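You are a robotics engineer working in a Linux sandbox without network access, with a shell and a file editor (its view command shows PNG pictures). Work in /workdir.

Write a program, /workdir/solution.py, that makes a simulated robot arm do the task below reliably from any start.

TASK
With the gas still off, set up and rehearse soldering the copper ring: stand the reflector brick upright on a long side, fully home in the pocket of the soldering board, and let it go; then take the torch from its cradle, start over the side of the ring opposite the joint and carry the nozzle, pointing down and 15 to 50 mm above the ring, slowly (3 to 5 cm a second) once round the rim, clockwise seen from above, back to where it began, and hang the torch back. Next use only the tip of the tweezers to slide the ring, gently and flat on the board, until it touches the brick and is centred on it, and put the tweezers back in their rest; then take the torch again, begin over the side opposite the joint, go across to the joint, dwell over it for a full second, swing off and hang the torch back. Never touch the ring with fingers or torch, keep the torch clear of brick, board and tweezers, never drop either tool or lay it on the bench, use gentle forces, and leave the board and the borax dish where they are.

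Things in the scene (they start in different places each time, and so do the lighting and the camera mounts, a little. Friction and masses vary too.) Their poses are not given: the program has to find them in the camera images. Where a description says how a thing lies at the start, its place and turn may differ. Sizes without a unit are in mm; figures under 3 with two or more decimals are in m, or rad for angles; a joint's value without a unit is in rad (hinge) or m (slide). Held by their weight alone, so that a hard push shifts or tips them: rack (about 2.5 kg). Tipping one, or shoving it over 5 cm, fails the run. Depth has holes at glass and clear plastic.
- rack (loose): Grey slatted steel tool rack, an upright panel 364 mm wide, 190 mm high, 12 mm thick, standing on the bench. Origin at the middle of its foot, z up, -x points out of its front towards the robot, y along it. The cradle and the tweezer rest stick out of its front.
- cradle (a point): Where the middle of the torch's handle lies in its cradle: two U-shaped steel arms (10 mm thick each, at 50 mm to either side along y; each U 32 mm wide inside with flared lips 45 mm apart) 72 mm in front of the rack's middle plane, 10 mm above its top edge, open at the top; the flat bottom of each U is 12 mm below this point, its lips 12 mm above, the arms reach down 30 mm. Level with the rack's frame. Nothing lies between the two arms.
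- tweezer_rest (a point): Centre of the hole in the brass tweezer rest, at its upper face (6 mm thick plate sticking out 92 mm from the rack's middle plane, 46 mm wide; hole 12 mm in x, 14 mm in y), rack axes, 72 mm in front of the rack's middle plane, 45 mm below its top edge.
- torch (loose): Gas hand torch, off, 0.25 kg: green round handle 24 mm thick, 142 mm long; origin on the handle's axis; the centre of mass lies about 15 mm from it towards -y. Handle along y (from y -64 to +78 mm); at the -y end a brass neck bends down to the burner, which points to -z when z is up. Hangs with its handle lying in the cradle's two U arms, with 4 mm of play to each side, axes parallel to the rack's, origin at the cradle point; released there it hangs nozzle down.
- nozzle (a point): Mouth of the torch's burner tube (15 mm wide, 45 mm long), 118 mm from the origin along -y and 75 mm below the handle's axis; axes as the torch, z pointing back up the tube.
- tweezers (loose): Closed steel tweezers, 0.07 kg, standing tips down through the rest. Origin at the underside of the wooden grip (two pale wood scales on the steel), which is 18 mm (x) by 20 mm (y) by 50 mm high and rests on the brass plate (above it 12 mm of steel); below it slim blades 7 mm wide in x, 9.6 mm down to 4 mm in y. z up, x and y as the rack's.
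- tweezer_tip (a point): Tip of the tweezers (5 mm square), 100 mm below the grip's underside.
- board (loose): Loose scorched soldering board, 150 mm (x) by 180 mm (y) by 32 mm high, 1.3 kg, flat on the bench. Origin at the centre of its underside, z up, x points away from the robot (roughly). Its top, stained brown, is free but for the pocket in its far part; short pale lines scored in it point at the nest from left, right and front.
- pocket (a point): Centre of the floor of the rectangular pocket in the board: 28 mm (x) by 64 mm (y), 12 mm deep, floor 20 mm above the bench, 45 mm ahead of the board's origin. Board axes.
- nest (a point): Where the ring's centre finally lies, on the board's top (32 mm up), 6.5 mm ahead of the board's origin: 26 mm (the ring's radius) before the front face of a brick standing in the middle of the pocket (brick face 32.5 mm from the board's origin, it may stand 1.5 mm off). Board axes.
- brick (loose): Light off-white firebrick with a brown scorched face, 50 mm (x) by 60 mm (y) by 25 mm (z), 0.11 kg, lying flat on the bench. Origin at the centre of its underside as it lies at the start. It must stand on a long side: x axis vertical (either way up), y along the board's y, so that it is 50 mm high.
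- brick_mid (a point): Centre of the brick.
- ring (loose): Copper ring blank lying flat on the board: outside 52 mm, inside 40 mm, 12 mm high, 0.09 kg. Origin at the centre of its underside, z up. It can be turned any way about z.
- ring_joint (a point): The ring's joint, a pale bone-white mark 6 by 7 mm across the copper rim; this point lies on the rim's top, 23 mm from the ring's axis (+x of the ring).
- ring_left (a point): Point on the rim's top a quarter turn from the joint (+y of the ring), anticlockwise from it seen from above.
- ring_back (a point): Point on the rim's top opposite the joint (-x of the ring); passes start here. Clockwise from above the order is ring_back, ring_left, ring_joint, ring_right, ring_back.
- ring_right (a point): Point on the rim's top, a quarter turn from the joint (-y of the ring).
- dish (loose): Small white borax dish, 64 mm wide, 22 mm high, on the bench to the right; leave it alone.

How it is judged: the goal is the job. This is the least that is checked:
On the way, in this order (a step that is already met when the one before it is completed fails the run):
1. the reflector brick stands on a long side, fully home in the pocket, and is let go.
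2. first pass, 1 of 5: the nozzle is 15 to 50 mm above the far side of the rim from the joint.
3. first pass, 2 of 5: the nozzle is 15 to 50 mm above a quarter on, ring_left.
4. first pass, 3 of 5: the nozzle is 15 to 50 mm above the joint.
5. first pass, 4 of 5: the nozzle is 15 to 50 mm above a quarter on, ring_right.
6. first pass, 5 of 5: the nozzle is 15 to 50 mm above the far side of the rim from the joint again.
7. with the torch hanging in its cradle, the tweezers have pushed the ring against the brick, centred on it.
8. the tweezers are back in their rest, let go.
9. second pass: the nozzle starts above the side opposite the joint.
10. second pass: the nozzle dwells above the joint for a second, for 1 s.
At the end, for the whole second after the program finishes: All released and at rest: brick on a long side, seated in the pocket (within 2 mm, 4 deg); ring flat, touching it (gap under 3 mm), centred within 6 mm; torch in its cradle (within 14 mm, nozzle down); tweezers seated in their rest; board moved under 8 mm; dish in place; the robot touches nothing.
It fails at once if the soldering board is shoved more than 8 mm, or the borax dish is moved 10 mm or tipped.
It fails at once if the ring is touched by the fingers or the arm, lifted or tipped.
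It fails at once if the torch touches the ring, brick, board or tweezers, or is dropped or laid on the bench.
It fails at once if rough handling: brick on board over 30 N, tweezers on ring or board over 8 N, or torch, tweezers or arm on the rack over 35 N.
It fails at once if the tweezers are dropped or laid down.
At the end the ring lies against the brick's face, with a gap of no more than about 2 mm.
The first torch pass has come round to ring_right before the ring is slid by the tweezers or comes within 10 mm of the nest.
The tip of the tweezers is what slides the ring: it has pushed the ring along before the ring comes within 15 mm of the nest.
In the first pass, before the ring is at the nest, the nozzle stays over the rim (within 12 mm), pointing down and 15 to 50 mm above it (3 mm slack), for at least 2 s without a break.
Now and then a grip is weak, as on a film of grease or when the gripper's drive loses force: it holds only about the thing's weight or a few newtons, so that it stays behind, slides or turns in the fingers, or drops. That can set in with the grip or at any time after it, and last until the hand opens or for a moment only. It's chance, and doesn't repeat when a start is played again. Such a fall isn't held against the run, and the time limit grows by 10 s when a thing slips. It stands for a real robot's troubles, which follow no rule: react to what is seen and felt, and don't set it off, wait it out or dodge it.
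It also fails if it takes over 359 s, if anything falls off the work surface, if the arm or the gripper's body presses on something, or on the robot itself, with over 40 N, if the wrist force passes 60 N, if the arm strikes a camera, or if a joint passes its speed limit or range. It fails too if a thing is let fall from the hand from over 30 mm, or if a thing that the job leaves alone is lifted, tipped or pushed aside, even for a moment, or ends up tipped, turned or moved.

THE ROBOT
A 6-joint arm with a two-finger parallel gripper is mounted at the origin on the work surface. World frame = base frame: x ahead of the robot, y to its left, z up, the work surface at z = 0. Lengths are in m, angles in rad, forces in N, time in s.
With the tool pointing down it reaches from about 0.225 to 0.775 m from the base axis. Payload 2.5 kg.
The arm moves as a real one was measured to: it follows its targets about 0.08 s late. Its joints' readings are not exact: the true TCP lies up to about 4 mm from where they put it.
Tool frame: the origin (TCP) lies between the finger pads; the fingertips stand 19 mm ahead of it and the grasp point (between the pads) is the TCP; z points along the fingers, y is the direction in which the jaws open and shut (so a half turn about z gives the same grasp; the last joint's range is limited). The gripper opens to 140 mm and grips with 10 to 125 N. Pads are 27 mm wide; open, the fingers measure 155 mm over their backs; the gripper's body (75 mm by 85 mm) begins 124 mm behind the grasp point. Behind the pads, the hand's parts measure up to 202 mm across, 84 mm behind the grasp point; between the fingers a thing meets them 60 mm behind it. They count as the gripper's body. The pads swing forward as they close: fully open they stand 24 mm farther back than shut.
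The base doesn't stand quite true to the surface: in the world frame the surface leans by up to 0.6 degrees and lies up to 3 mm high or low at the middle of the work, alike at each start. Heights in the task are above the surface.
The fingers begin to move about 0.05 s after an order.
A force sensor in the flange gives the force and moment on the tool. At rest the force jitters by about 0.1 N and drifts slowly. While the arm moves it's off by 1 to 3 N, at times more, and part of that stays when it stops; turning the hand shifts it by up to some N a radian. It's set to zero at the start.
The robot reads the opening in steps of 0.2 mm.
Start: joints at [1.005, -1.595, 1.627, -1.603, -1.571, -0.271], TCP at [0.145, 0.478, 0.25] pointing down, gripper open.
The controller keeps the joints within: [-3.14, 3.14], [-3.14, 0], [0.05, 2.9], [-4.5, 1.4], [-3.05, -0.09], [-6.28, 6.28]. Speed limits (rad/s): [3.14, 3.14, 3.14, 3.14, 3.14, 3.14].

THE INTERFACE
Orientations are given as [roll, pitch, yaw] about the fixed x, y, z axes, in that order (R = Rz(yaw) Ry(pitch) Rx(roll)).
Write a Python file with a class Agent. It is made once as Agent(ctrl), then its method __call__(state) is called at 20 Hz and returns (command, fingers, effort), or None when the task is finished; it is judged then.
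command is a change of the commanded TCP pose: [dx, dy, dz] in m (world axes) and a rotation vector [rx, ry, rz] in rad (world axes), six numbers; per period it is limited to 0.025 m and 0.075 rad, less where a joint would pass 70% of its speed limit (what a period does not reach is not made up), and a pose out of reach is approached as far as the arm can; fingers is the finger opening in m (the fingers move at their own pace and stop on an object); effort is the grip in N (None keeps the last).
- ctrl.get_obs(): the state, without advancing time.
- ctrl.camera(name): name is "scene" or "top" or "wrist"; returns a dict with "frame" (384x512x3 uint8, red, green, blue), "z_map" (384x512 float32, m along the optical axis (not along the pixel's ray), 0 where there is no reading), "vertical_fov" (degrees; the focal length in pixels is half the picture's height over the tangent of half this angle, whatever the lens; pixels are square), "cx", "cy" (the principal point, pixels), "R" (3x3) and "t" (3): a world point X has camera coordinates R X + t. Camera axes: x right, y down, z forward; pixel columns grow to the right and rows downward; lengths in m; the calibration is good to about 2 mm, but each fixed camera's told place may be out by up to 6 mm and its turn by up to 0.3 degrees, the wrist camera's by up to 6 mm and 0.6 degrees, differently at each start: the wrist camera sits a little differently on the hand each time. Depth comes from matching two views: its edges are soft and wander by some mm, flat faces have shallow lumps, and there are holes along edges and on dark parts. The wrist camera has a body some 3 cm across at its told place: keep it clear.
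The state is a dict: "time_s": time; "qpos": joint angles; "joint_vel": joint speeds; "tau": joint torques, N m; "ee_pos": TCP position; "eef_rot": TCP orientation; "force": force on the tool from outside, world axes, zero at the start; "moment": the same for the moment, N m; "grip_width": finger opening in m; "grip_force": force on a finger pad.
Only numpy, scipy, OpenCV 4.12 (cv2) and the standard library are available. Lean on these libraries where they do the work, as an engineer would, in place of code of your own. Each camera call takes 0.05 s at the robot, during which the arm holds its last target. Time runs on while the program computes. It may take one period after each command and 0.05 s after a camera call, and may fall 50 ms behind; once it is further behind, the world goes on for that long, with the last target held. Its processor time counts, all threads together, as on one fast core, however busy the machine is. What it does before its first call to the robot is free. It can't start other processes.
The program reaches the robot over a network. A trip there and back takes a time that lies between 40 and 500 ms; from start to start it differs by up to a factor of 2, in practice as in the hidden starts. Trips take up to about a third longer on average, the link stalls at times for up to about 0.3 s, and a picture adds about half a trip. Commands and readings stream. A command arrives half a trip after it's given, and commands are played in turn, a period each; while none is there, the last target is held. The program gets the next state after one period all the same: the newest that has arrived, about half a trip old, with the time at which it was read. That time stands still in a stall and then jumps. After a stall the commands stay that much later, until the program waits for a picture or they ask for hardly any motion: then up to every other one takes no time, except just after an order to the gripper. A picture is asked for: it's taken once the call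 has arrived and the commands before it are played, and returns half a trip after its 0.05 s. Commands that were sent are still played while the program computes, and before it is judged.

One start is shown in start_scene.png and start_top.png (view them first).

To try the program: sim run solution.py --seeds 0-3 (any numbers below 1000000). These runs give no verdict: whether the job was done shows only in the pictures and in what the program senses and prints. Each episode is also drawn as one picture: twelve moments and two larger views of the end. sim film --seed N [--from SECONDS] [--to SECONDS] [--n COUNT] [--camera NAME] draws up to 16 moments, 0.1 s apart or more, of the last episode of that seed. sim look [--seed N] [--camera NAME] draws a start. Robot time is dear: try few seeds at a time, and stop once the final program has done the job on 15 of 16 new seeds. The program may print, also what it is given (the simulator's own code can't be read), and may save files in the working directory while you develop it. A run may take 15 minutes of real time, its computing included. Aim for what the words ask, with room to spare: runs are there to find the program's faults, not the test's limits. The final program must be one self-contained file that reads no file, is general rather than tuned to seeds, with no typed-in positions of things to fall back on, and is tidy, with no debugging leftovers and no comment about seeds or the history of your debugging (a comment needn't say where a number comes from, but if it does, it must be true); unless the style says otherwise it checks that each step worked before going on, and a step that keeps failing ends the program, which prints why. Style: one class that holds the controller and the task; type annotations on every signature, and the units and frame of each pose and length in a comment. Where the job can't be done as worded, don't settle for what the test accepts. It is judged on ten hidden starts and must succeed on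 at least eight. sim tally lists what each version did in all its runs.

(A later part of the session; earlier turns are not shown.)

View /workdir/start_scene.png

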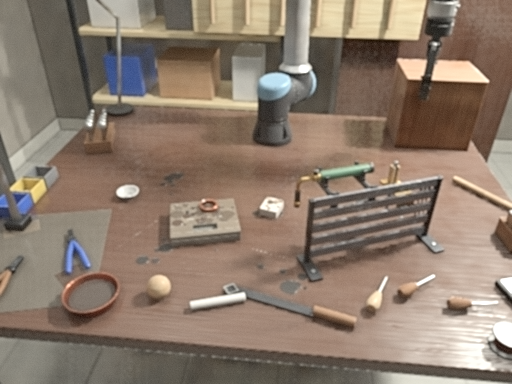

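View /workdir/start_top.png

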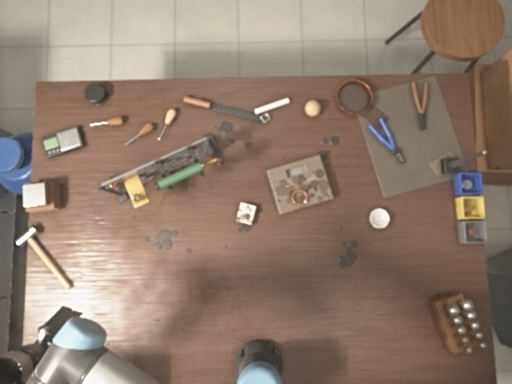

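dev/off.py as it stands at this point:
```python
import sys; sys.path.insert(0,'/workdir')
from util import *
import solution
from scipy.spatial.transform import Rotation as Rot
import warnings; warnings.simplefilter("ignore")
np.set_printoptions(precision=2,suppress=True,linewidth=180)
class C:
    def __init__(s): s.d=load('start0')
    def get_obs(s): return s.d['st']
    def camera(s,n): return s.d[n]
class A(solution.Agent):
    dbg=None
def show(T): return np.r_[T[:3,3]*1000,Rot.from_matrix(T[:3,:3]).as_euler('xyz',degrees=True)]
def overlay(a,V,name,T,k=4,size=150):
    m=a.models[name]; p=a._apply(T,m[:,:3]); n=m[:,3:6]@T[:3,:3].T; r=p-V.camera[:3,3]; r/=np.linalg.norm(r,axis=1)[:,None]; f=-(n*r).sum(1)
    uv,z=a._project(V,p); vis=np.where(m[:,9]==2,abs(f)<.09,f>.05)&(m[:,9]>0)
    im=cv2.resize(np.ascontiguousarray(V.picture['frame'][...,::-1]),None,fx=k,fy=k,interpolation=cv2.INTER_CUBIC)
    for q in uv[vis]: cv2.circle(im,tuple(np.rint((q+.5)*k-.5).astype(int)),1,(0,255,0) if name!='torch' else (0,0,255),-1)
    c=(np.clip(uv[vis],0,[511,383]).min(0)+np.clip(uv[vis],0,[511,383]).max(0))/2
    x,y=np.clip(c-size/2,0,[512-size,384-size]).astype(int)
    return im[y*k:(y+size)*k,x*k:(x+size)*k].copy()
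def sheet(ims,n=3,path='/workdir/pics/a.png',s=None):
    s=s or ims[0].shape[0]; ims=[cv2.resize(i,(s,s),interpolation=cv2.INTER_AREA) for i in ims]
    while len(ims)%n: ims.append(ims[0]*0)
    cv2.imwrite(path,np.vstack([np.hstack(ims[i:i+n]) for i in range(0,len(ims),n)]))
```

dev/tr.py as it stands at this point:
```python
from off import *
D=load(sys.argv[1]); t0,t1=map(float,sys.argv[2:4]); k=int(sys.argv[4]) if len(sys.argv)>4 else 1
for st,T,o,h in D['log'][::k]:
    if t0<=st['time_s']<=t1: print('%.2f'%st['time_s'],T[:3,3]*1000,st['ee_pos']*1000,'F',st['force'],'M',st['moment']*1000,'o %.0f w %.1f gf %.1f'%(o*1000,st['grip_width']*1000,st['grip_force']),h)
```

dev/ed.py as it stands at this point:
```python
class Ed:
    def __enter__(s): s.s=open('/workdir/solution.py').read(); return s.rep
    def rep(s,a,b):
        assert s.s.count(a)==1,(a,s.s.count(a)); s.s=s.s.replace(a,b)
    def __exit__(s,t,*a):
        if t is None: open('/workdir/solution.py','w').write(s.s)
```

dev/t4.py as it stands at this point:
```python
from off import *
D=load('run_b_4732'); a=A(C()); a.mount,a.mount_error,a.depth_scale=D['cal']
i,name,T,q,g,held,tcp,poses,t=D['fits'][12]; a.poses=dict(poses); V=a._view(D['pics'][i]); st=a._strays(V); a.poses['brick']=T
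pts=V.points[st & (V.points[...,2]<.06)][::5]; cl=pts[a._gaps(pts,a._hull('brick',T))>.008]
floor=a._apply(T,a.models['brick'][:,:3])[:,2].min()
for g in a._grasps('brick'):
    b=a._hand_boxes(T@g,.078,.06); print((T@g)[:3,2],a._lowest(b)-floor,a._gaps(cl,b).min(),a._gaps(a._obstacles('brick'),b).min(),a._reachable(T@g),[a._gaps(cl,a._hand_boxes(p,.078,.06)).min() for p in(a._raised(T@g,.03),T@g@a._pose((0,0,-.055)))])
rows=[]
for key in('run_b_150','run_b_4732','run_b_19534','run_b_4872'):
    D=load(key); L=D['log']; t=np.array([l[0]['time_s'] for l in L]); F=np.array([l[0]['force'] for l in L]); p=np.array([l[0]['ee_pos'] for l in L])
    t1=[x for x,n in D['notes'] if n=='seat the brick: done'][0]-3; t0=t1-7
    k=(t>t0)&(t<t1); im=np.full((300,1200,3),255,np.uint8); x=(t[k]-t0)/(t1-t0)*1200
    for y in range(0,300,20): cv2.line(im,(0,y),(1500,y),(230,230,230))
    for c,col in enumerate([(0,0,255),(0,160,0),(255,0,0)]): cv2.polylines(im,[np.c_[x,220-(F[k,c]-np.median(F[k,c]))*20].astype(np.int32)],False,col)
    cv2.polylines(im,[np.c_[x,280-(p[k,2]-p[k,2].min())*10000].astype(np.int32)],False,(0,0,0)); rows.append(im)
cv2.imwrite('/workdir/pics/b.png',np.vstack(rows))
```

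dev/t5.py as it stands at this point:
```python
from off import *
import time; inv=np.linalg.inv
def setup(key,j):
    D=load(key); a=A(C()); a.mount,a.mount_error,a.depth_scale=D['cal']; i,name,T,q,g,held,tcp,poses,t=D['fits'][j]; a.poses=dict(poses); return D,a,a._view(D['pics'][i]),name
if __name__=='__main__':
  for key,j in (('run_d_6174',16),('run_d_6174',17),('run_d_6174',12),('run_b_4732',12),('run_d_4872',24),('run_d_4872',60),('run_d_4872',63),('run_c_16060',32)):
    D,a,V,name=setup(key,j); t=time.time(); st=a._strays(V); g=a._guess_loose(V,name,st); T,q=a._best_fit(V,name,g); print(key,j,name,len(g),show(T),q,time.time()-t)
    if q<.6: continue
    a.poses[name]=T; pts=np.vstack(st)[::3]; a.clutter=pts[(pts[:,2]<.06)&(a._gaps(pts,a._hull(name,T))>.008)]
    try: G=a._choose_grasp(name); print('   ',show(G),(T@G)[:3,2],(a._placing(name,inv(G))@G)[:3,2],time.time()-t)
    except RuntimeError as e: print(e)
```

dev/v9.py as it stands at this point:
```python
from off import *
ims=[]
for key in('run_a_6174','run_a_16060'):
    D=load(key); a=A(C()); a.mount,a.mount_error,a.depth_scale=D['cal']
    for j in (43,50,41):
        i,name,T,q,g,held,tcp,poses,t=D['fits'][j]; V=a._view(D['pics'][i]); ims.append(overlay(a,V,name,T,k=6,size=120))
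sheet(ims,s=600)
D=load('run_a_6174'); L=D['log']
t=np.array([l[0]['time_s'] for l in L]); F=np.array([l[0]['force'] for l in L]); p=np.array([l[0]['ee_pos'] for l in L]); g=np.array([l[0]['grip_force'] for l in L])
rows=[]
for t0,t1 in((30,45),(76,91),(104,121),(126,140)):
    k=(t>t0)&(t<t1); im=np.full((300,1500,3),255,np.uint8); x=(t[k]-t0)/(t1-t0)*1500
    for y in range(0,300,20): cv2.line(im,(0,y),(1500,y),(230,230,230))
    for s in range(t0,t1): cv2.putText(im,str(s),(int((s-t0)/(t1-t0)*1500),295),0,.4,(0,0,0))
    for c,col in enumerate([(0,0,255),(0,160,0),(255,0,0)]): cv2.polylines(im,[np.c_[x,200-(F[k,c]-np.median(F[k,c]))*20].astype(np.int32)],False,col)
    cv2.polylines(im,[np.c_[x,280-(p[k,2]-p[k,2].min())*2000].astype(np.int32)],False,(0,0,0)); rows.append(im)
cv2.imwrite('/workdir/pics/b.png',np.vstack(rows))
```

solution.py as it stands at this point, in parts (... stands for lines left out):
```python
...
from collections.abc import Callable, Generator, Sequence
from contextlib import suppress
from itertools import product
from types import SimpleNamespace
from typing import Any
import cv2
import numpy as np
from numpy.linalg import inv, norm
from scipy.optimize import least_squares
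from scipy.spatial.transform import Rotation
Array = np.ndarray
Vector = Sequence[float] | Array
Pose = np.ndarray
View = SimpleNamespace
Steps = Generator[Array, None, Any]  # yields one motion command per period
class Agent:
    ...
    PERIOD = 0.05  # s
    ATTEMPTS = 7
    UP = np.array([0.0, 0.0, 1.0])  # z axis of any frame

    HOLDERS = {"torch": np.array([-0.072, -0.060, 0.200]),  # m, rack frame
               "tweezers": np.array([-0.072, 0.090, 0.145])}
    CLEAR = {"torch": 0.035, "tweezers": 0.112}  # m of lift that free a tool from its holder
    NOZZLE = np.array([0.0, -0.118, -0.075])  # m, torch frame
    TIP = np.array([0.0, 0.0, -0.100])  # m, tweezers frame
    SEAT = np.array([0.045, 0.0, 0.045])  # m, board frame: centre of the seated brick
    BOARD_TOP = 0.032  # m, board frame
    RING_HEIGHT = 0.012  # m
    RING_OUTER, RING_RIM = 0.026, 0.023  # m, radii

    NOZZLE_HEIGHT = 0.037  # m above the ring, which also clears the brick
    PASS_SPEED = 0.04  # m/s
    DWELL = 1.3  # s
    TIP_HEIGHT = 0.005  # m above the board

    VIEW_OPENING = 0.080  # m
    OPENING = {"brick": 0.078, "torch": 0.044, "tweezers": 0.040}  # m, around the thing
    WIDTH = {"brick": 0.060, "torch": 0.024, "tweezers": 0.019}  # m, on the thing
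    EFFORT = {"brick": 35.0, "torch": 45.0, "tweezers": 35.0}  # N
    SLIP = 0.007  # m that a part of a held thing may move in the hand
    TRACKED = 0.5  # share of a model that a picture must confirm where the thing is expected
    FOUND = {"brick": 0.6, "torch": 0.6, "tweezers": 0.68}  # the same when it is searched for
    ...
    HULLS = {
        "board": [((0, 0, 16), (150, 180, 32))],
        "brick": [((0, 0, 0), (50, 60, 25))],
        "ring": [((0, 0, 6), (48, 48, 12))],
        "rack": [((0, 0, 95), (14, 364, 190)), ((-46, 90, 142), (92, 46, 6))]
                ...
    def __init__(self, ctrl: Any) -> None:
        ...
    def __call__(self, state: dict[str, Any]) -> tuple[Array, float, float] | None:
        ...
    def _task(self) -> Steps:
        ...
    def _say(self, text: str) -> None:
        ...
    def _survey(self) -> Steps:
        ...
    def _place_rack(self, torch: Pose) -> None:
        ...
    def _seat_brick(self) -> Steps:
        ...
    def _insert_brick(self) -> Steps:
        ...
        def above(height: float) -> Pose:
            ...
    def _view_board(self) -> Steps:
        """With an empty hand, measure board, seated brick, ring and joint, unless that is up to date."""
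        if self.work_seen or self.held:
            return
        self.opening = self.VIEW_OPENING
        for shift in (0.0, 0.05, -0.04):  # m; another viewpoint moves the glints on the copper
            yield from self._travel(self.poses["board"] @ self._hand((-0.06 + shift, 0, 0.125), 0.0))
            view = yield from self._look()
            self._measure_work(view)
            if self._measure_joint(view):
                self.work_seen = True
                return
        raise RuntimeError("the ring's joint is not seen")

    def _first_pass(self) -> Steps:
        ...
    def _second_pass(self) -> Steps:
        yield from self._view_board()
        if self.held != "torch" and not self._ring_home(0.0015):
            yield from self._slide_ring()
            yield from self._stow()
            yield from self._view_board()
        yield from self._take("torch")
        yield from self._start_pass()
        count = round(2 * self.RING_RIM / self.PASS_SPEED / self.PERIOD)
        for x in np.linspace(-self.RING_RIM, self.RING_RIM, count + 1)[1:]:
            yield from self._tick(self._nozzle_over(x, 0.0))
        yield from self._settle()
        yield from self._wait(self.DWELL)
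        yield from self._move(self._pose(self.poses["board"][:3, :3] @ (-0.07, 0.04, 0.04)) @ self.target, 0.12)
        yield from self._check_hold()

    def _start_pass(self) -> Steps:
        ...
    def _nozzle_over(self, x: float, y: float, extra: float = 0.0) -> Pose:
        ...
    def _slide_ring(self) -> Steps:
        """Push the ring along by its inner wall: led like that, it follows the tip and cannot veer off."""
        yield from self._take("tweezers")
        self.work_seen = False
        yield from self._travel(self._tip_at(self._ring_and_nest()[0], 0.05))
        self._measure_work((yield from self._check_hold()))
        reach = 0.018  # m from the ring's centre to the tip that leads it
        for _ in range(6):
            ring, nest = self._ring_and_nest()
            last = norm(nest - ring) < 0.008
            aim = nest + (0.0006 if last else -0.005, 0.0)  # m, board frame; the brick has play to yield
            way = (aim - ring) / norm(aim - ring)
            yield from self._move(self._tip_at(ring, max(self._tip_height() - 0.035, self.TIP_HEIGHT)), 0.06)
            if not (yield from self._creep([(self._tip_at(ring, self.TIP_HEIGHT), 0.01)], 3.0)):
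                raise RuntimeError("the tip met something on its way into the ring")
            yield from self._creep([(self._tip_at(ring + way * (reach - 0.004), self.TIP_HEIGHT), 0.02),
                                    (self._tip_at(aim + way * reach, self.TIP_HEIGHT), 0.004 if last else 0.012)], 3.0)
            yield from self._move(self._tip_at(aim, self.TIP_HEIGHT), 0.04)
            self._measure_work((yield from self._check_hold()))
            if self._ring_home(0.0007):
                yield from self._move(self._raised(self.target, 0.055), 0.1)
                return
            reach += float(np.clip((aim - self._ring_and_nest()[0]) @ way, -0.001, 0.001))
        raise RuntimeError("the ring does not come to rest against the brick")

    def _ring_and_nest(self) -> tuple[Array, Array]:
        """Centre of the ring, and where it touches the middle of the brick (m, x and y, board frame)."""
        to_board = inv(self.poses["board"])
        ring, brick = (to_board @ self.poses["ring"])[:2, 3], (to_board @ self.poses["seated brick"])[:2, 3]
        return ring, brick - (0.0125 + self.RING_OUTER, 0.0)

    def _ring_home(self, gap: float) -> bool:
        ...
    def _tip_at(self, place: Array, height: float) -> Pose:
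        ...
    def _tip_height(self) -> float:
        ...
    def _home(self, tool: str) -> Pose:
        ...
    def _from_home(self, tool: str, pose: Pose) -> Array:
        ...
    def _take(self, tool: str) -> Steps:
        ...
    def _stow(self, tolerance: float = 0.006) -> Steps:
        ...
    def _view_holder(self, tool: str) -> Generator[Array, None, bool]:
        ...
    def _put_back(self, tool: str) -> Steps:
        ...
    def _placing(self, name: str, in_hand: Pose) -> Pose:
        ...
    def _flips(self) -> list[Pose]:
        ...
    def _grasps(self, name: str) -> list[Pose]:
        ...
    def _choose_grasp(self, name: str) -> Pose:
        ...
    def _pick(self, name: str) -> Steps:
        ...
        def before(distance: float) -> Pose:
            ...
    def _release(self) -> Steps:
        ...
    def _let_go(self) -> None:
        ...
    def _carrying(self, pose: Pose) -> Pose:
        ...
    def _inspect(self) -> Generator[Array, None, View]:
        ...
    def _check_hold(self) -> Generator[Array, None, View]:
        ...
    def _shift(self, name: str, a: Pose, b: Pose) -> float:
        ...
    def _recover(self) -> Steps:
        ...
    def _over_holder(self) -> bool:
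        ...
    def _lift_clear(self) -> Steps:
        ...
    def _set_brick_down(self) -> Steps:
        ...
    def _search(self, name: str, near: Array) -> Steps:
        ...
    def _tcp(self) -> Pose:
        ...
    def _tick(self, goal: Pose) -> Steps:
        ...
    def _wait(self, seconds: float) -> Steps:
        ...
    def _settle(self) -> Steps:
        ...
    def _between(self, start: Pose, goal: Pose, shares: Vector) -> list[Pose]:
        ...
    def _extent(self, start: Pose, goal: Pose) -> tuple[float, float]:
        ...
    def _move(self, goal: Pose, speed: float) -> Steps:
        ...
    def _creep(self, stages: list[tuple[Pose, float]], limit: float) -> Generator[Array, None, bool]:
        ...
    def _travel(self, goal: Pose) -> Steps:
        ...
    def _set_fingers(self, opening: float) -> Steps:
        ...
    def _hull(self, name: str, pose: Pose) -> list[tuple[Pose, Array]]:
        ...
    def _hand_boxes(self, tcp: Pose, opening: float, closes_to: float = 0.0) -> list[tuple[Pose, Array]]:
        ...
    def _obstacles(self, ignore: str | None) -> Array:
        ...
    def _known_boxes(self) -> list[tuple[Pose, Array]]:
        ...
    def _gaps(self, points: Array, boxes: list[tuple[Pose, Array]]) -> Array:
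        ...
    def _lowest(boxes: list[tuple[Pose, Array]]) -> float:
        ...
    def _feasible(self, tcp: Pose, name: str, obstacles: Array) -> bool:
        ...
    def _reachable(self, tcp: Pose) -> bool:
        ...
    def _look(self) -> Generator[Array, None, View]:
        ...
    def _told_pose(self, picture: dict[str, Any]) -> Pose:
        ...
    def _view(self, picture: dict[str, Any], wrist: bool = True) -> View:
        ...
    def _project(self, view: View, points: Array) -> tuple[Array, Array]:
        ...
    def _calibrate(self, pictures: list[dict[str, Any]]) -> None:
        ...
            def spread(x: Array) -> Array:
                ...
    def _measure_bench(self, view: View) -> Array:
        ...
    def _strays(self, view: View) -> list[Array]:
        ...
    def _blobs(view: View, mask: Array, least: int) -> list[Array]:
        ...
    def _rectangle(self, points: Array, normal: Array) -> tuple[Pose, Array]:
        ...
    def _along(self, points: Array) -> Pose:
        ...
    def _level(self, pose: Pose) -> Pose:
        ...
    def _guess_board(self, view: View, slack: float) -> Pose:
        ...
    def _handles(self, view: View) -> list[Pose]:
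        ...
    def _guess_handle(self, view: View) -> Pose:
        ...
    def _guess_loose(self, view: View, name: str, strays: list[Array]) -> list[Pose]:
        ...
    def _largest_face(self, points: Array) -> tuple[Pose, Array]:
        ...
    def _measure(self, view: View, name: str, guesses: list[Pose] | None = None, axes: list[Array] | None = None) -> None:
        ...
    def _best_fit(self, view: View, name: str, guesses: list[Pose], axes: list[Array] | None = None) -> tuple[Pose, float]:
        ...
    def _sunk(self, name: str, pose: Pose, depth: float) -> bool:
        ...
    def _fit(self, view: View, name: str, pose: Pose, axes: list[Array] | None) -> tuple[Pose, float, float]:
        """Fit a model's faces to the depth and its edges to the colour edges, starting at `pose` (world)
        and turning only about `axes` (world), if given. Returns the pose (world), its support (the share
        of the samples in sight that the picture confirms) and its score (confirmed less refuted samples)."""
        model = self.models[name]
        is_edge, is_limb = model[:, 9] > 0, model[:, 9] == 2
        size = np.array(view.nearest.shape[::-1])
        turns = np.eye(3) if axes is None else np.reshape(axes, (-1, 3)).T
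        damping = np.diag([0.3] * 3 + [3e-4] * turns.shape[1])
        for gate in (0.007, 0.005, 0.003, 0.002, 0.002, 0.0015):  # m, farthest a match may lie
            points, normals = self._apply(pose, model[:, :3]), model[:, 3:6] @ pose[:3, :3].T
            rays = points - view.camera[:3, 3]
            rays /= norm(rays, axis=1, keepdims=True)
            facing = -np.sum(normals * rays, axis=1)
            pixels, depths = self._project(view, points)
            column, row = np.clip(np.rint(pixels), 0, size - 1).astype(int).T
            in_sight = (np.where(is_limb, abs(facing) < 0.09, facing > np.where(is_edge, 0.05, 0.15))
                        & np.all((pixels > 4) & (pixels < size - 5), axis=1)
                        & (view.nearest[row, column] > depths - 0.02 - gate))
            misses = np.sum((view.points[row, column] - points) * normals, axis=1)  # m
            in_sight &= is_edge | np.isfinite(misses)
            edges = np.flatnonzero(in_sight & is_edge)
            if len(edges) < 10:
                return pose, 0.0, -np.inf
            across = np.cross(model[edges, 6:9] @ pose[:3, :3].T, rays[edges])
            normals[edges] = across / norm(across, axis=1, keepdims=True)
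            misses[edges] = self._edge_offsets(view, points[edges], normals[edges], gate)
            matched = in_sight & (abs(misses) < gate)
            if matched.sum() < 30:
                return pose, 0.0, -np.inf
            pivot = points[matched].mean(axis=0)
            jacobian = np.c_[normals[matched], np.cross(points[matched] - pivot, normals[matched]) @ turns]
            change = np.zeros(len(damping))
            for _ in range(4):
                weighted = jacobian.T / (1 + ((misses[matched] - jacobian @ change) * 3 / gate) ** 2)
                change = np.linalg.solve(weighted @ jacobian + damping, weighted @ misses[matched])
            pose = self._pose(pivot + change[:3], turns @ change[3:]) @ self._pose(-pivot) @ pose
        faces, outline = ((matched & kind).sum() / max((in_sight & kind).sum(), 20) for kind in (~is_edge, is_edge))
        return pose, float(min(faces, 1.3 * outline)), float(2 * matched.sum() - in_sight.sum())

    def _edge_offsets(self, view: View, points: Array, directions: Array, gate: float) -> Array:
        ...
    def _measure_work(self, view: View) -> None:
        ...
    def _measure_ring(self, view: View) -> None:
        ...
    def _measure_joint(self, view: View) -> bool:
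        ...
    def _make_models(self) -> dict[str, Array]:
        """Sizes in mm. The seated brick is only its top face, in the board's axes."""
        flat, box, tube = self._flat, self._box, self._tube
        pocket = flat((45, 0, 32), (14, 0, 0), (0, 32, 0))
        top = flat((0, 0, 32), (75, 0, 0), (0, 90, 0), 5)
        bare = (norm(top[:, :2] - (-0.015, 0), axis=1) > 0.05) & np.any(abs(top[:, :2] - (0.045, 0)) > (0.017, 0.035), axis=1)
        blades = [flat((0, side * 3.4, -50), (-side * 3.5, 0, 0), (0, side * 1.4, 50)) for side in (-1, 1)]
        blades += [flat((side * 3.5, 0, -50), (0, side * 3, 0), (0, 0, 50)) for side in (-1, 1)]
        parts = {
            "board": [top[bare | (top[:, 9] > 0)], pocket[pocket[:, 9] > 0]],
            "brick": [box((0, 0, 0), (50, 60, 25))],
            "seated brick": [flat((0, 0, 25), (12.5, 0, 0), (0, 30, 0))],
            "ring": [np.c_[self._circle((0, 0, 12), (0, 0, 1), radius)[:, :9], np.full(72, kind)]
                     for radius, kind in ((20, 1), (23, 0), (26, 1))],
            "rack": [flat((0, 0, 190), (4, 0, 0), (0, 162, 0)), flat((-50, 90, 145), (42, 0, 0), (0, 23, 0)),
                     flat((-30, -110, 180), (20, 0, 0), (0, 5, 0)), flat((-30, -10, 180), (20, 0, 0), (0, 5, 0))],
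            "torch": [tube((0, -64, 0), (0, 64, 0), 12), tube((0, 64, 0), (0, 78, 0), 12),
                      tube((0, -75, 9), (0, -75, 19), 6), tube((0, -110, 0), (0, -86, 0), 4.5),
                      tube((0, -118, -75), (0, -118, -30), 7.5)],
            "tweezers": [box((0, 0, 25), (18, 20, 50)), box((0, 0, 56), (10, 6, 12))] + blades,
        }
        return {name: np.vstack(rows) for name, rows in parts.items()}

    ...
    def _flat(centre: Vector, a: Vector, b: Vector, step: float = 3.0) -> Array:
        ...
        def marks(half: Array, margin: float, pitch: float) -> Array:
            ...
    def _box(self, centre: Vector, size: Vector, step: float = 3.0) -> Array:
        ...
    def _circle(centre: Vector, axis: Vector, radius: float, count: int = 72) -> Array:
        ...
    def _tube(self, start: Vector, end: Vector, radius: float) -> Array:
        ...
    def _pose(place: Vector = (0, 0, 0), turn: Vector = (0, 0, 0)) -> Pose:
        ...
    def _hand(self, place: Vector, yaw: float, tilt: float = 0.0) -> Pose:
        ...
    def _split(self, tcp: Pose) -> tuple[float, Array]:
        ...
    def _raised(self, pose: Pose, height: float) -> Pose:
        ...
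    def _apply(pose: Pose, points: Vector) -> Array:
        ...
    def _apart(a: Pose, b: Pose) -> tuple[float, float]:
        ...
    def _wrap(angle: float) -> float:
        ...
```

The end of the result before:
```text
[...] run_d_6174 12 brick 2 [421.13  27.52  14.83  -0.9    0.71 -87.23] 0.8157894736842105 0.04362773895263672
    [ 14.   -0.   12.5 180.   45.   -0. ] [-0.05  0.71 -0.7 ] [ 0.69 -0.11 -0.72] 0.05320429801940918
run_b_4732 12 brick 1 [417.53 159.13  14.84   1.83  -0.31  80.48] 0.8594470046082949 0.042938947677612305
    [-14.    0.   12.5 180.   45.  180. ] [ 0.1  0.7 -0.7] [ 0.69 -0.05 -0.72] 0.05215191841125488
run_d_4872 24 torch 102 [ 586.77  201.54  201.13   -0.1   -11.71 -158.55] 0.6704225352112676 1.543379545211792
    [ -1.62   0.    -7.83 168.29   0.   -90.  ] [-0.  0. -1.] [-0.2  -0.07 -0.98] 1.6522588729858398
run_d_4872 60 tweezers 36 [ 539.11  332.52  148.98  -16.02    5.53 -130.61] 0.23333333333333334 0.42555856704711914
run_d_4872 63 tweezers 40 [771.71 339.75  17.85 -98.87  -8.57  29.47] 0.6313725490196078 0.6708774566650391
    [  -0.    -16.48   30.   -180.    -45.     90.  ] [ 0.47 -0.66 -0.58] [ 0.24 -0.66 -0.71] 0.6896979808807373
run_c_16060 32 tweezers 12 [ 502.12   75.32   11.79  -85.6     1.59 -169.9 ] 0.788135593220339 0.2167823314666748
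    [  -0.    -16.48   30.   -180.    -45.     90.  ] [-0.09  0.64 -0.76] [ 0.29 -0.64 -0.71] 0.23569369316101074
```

```bash
cd /workdir/dev; cat > v10.py <<'EOF'
from off import *
inv=np.linalg.inv; ims=[]
for key in('run_d_19534','run_b_19534','run_b_4732','run_b_4872','run_c_6174','run_a_6174'):
    D=load(key); a=A(C()); a.mount,a.mount_error,a.depth_scale=D['cal']
    F=[f for f in D['fits'] if f[1]=='ring']; print(key)
    for f in F[1:]:
        a.poses=dict(f[7]); V=a._view(D['pics'][f[0]]); a._measure_work(V); a._measure_joint(V); r,n=a._ring_and_nest(); print('   ',f[5],show(inv(a.poses['board'])@a.poses['seated brick']),r*1000,'gap %.2f'%((n-r)[0]*1000),show(inv(a.poses['board'])@a.poses['ring'])[5].round())
    ims.append(overlay(a,V,'ring',a.poses['ring'],k=7,size=110))
sheet(ims,s=600)
EOF
python3 v10.py;  python3 tr.py run_d_19534 134.5 137 2| sed 's/M \[.*\]//'
```

View /workdir/pics/a.png

```text
run_d_19534
    None [44.32  0.27 44.54  0.    0.    1.08] [-23.04   7.33] gap 28.86 -113.0
    tweezers [44.54  0.53 44.54  0.    0.    1.11] [-22.85   7.77] gap 28.89 -112.0
    tweezers [44.57  0.51 44.68  0.    0.    1.29] [-11.75   6.29] gap 17.82 -107.0
    tweezers [44.66  0.45 44.48  0.    0.    0.99] [1.1  0.22] gap 5.06 -107.0
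    tweezers [44.59  0.7  44.6   0.    0.    0.86] [6.67 0.84] gap -0.58 -108.0
    None [44.26  0.22 44.74  0.    0.    1.05] [ 6.61 -0.08] gap -0.85 -108.0
run_b_19534
    None [44.11  0.11 44.91  0.    0.    0.47] [-23.08   7.23] gap 28.69 -112.0
    tweezers [44.52  0.31 44.52 -0.    0.    0.65] [-22.8    7.65] gap 28.82 -112.0
    tweezers [44.5   0.54 44.54  0.    0.    0.42] [0.49 0.65] gap 5.51 -110.0
    tweezers [45.45  0.53 44.57  0.    0.   -0.69] [ 7.68 -0.01] gap -0.73 -108.0
    None [45.31  0.33 44.77  0.    0.   -0.19] [ 7.75 -0.85] gap -0.94 -109.0
run_b_4732
    None [44.27  0.12 44.9   0.    0.   -0.55] [-22.55  17.04] gap 28.32 39.0
    tweezers [44.6   0.15 44.56 -0.    0.   -0.47] [-22.5   17.58] gap 28.60 38.0
    tweezers [44.57  0.04 44.48  0.    0.   -0.91] [ 1.61 -0.6 ] gap 4.47 38.0
    tweezers [44.58  0.19 44.89  0.    0.   -0.83] [6.61 0.41] gap -0.53 36.0
    None [44.58  0.11 44.74  0.    0.   -0.77] [ 6.49 -0.29] gap -0.41 39.0
run_b_4872
    None [44.21  0.32 44.62 -0.    0.   -0.11] [-36.9    5.82] gap 42.61 -75.0
    tweezers [44.43  0.17 44.37  0.    0.   -0.32] [-36.86   6.25] gap 42.79 -75.0
    tweezers [44.36  0.66 44.68  0.    0.   -0.53] [1.08 0.67] gap 4.79 -72.0
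    tweezers [44.89  0.4  44.67  0.    0.   -0.57] [7.17 0.64] gap -0.78 -73.0
    None [44.81  0.33 44.76 -0.    0.   -0.3 ] [ 6.96 -0.15] gap -0.65 -72.0
run_c_6174
    None [44.55  0.08 44.59  0.    0.    0.44] [-24.84   1.6 ] gap 30.89 -28.0
    None [44.51  0.   44.82 -0.    0.    0.04] [-24.85   1.63] gap 30.86 -28.0
    None [44.53  0.01 44.76 -0.    0.    0.09] [-24.88   1.61] gap 30.91 -28.0
    tweezers [44.5   0.45 44.62  0.    0.    0.06] [-24.83   2.37] gap 30.83 -29.0
    tweezers [44.73  0.04 44.66  0.    0.   -0.1 ] [0.9  1.68] gap 5.33 -32.0
    tweezers [44.86  0.   44.47  0.    0.   -0.32] [ 6.76 -0.56] gap -0.40 -33.0
    None [44.45  0.04 44.72 -0.    0.    0.11] [ 6.64 -1.23] gap -0.68 -31.0
run_a_6174
    None [44.32  0.01 44.7   0.    0.    0.59] [-24.85   1.55] gap 30.68 -28.0
    tweezers [44.4   0.53 44.71  0.    0.    0.26] [-24.87   2.18] gap 30.78 -28.0
    tweezers [44.5   0.47 44.69  0.    0.    0.66] [0.21 2.18] gap 5.78 -31.0
    tweezers [44.48  0.21 44.64 -0.    0.    0.14] [4.91 0.6 ] gap 1.07 -32.0
    None [44.23  0.12 44.68  0.    0.    0.46] [ 4.87 -0.15] gap 0.86 -31.0
134.50 [ 544.58 -108.54  168.75] [ 542.74 -108.87  168.7 ] F [-3.86  0.7  -0.38]  o 0 w 17.0 gf 35.8 tweezers
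134.57 [ 544.97 -108.47  168.75] [ 543.01 -108.82  168.7 ] F [-3.95  0.88 -0.35]  o 0 w 17.0 gf 35.8 tweezers
134.71 [ 545.36 -108.39  168.74] [ 543.52 -108.72  168.68] F [-3.72  0.95 -0.55]  o 0 w 17.0 gf 35.8 tweezers
134.80 [ 545.75 -108.32  168.74] [ 543.88 -108.65  168.69] F [-3.65  0.86 -0.58]  o 0 w 17.0 gf 35.8 tweezers
134.92 [ 546.13 -108.24  168.73] [ 544.33 -108.56  168.67] F [-3.65  0.74 -0.75]  o 0 w 17.0 gf 35.8 tweezers
134.99 [ 546.52 -108.17  168.73] [ 544.62 -108.51  168.68] F [-3.57  0.87 -0.45]  o 0 w 17.0 gf 35.8 tweezers
135.12 [ 546.91 -108.09  168.72] [ 545.1  -108.42  168.66] F [-3.44  0.6  -0.51]  o 0 w 17.0 gf 35.8 tweezers
135.21 [ 547.3  -108.01  168.72] [ 545.46 -108.35  168.66] F [-3.34  0.67 -0.29]  o 0 w 17.0 gf 35.8 tweezers
135.29 [ 547.69 -107.94  168.71] [ 545.78 -108.29  168.66] F [-3.85  0.39 -0.2 ]  o 0 w 17.0 gf 35.8 tweezers
135.41 [ 548.08 -107.86  168.71] [ 546.24 -108.19  168.65] F [-3.72  0.47 -0.65]  o 0 w 17.0 gf 35.8 tweezers
135.52 [ 548.46 -107.79  168.7 ] [ 546.66 -108.11  168.65] F [-3.89  0.83 -0.71]  o 0 w 17.0 gf 35.8 tweezers
135.61 [ 548.66 -107.75  168.7 ] [ 547.01 -108.05  168.64] F [-3.83  0.53 -0.84]  o 0 w 17.0 gf 35.8 tweezers
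135.70 [ 548.66 -107.75  168.7 ] [ 547.37 -107.98  168.63] F [-4.07  0.67 -0.62]  o 0 w 17.0 gf 35.8 tweezers
135.80 [ 548.66 -107.75  168.7 ] [ 547.76 -107.9   168.63] F [-4.18  0.96 -0.45]  o 0 w 17.0 gf 35.8 tweezers
135.92 [ 548.66 -107.75  168.7 ] [ 548.21 -107.81  168.63] F [-4.02  1.05 -0.65]  o 0 w 17.0 gf 35.8 tweezers
136.01 [ 547.69 -107.94  168.71] [ 548.52 -107.75  168.62] F [-4.31  0.89 -1.  ]  o 0 w 17.0 gf 35.8 tweezers
136.11 [ 545.19 -108.42  168.75] [ 548.58 -107.74  168.62] F [-4.25  0.98 -0.68]  o 0 w 17.0 gf 35.8 tweezers
136.20 [ 541.77 -109.09  168.79] [ 548.58 -107.74  168.61] F [-4.2   1.14 -0.84]  o 0 w 17.0 gf 35.8 tweezers
136.30 [ 538.05 -109.81  168.84] [ 548.58 -107.74  168.61] F [-4.33  0.92 -0.73]  o 0 w 17.0 gf 35.8 tweezers
136.41 [ 534.63 -110.47  168.88] [ 548.23 -107.85  168.62] F [-3.68  1.43 -0.63]  o 0 w 17.0 gf 35.8 tweezers
136.51 [ 532.14 -110.96  168.92] [ 546.51 -108.14  168.63] F [-3.58  1.13 -1.39]  o 0 w 17.0 gf 35.8 tweezers
136.60 [ 531.17 -111.14  168.93] [ 543.81 -108.65  168.63] F [-3.25  1.47 -1.09]  o 0 w 17.0 gf 35.8 tweezers
136.71 [ 531.17 -111.14  168.93] [ 539.98 -109.41  168.73] F [-3.1   1.6  -0.48]  o 0 w 17.0 gf 35.8 tweezers
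136.81 [ 531.17 -111.14  168.93] [ 536.38 -110.1   168.79] F [-3.91  1.26 -1.47]  o 0 w 17.0 gf 35.8 tweezers
136.90 [ 531.17 -111.14  168.93] [ 533.6  -110.66  168.86] F [-4.31  1.72 -0.95]  o 0 w 17.0 gf 35.8 tweezers
```

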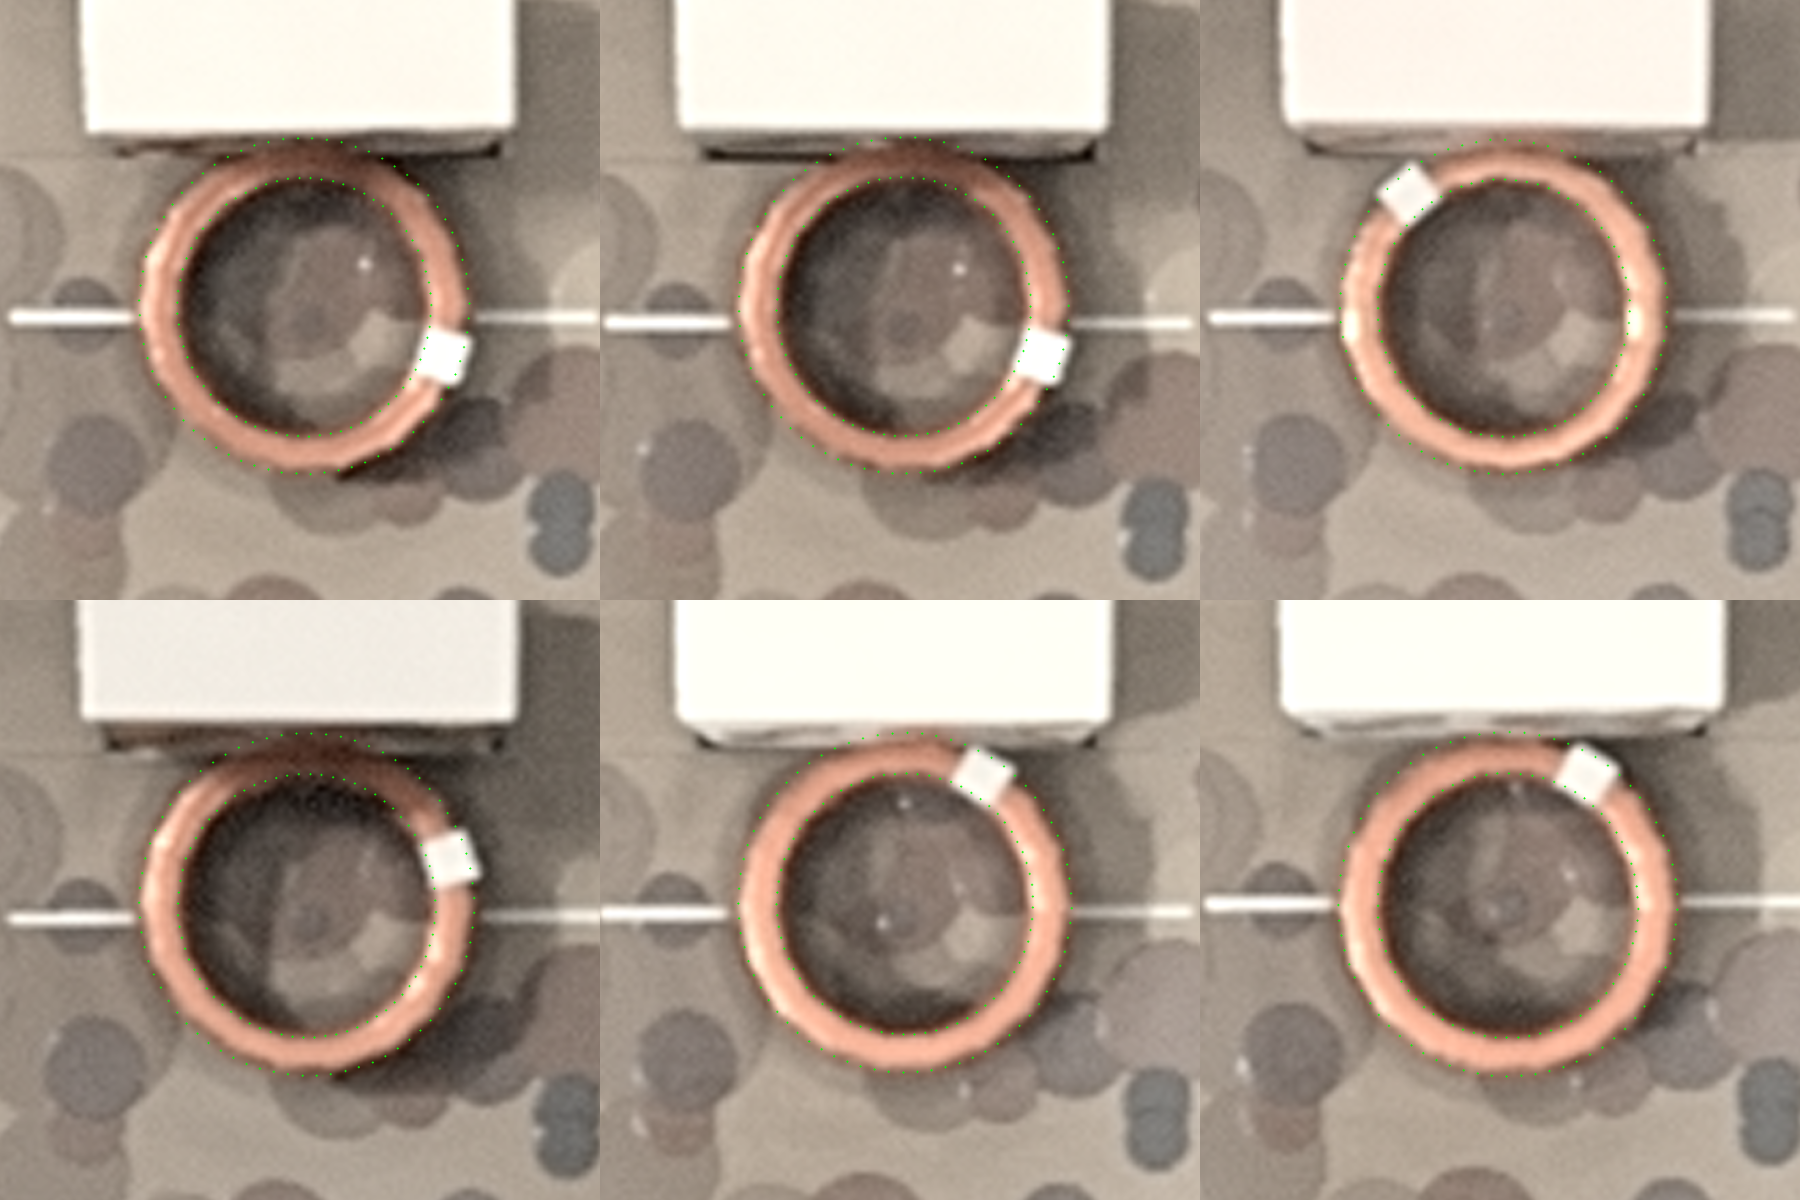

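```bash
cd /workdir/dev; python3 - <<'EOF'
from ed import Ed
with Ed() as rep:
    rep("RING_OUTER, RING_RIM = 0.026, 0.023  # m, radii","RING_RIM = 0.023  # m, radius of the middle of the rim\n    RING_FLATS = 0.0253  # m, outer radius as the camera sees it: the ring is faceted")
    rep("self.RING_OUTER","self.RING_FLATS")
    rep("(23, 0), (26, 1))","(23, 0), (25.5, 1))")
    rep("        for _ in range(6):\n            ring, nest","        for stroke in range(6):\n            ring, nest")
    rep("if self._ring_home(0.0007):","if last and self._ring_home(0.0007 if stroke < 2 else 0.0012):")
    rep("            reach += float(np.clip((aim - self._ring_and_nest()[0]) @ way, -0.001, 0.001))","            reach += float(np.clip((aim - self._ring_and_nest()[0]) @ way, -0.001, 0.0007))")
    rep("self._ring_home(0.0015)","self._ring_home(0.0018)")
    rep('''            normals[edges] = across / norm(across, axis=1, keepdims=True)
''','''            weights = np.ones(len(model))
            weights[edges] = norm(across, axis=1)  # a foreshortened edge is less evidence
            normals[edges] = across / weights[edges, None]
''')
    rep("float(2 * matched.sum() - in_sight.sum())","float(weights[matched].sum() - 2 * weights[in_sight & ~matched].sum())")
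EOF
python3 t5.py; cat > t6.py <<'EOF'
from off import *
import glob
for f in sorted(glob.glob('/workdir/data/run_*.pkl')):
    D=pickle.load(open(f,'rb')); a=A(C()); a.mount,a.mount_error,a.depth_scale=D['cal']; out=[]
    for x in [x for x in D['fits'] if x[1]=='ring' and x[5] is None][1:]:
        view=a._view(D['pics'][x[0]]); a.poses=dict(x[7]); a._measure_ring(view)
        angles, radii = np.meshgrid(np.radians(np.arange(360)), .023 + np.linspace(-0.0015, 0.0015, 4))
        rim = np.dstack([radii * np.cos(angles), radii * np.sin(angles), np.full(radii.shape, .012)])
        px = a._project(view, a._apply(a.poses["ring"], rim))[0]; c=cv2.remap(view.colour, px[..., 0], px[..., 1], cv2.INTER_LINEAR)
        p=(c[...,2]/(c[...,0]+10)).min(0); p=np.mean([np.roll(p,s) for s in range(-8,9)],0); j=p.argmax(); out.append('%d %.2f/%.2f'%(j,p[j],np.roll(p,-j)[25:-25].max()))
    print(f[14:],out)
EOF
python3 t6.py
```

```text
run_d_6174 16 brick 2 [ 606.93 -238.18   25.12  -41.67   88.25  -59.62] 0.5923076923076923 0.0574343204498291
run_d_6174 17 brick 2 [ 611.78 -239.02   25.37 -138.13   88.98 -155.75] 0.7348484848484849 0.04348111152648926
    [-14.   0.   5. 180.  70. 180.] [-0.34  0.1  -0.94] [ 0.32 -0.05 -0.94] 0.05791497230529785
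run_d_6174 12 brick 2 [421.13  27.52  14.83  -0.9    0.71 -87.23] 0.8157894736842105 0.041606903076171875
    [ 14.   -0.   12.5 180.   45.   -0. ] [-0.05  0.71 -0.7 ] [ 0.69 -0.11 -0.72] 0.05123114585876465
run_b_4732 12 brick 1 [417.53 159.13  14.84   1.83  -0.31  80.48] 0.8594470046082949 0.04327130317687988
    [-14.    0.   12.5 180.   45.  180. ] [ 0.1  0.7 -0.7] [ 0.69 -0.05 -0.72] 0.05274224281311035
run_d_4872 24 torch 102 [592.48 187.04 201.24  -0.26 -45.4   21.61] 0.8412698412698413 1.5434021949768066
    [ -5.7  -15.    -5.62 134.6    0.   -90.  ] [ 0. -0. -1.] [-0.41 -0.15 -0.9 ] 1.65057373046875
run_d_4872 60 tweezers 36 [ 539.11  332.52  148.98  -16.02    5.53 -130.61] 0.23333333333333334 0.417755126953125
run_d_4872 63 tweezers 40 [771.71 339.75  17.85 -98.87  -8.57  29.47] 0.6313725490196078 0.7137026786804199
    [  -0.    -16.48   30.   -180.    -45.     90.  ] [ 0.47 -0.66 -0.58] [ 0.24 -0.66 -0.71] 0.7332413196563721
run_c_16060 32 tweezers 12 [ 502.12   75.32   11.79  -85.6     1.59 -169.9 ] 0.788135593220339 0.22073769569396973
    [  -0.    -16.48   30.   -180.    -45.     90.  ] [-0.09  0.64 -0.76] [ 0.29 -0.64 -0.71] 0.2398078441619873
run_a_16060.pkl ['274 0.92/0.61', '274 0.85/0.69']
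run_a_6174.pkl ['332 0.93/0.61', '329 0.89/0.61']
run_b_150.pkl ['202 0.93/0.61']
run_b_19534.pkl ['247 0.94/0.60', '251 0.94/0.59']
run_b_4732.pkl ['39 0.94/0.64', '39 0.88/0.63']
run_b_4872.pkl ['285 0.91/0.61', '288 0.88/0.61']
run_c_16060.pkl ['274 0.91/0.61', '274 0.91/0.62']
run_c_6174.pkl ['332 0.93/0.62', '332 0.93/0.62', '332 0.92/0.62', '328 0.88/0.61']
run_d_19534.pkl ['247 0.94/0.61', '252 0.94/0.60']
run_d_4872.pkl ['285 0.90/0.61', '285 0.90/0.61']
run_d_6174.pkl []
```

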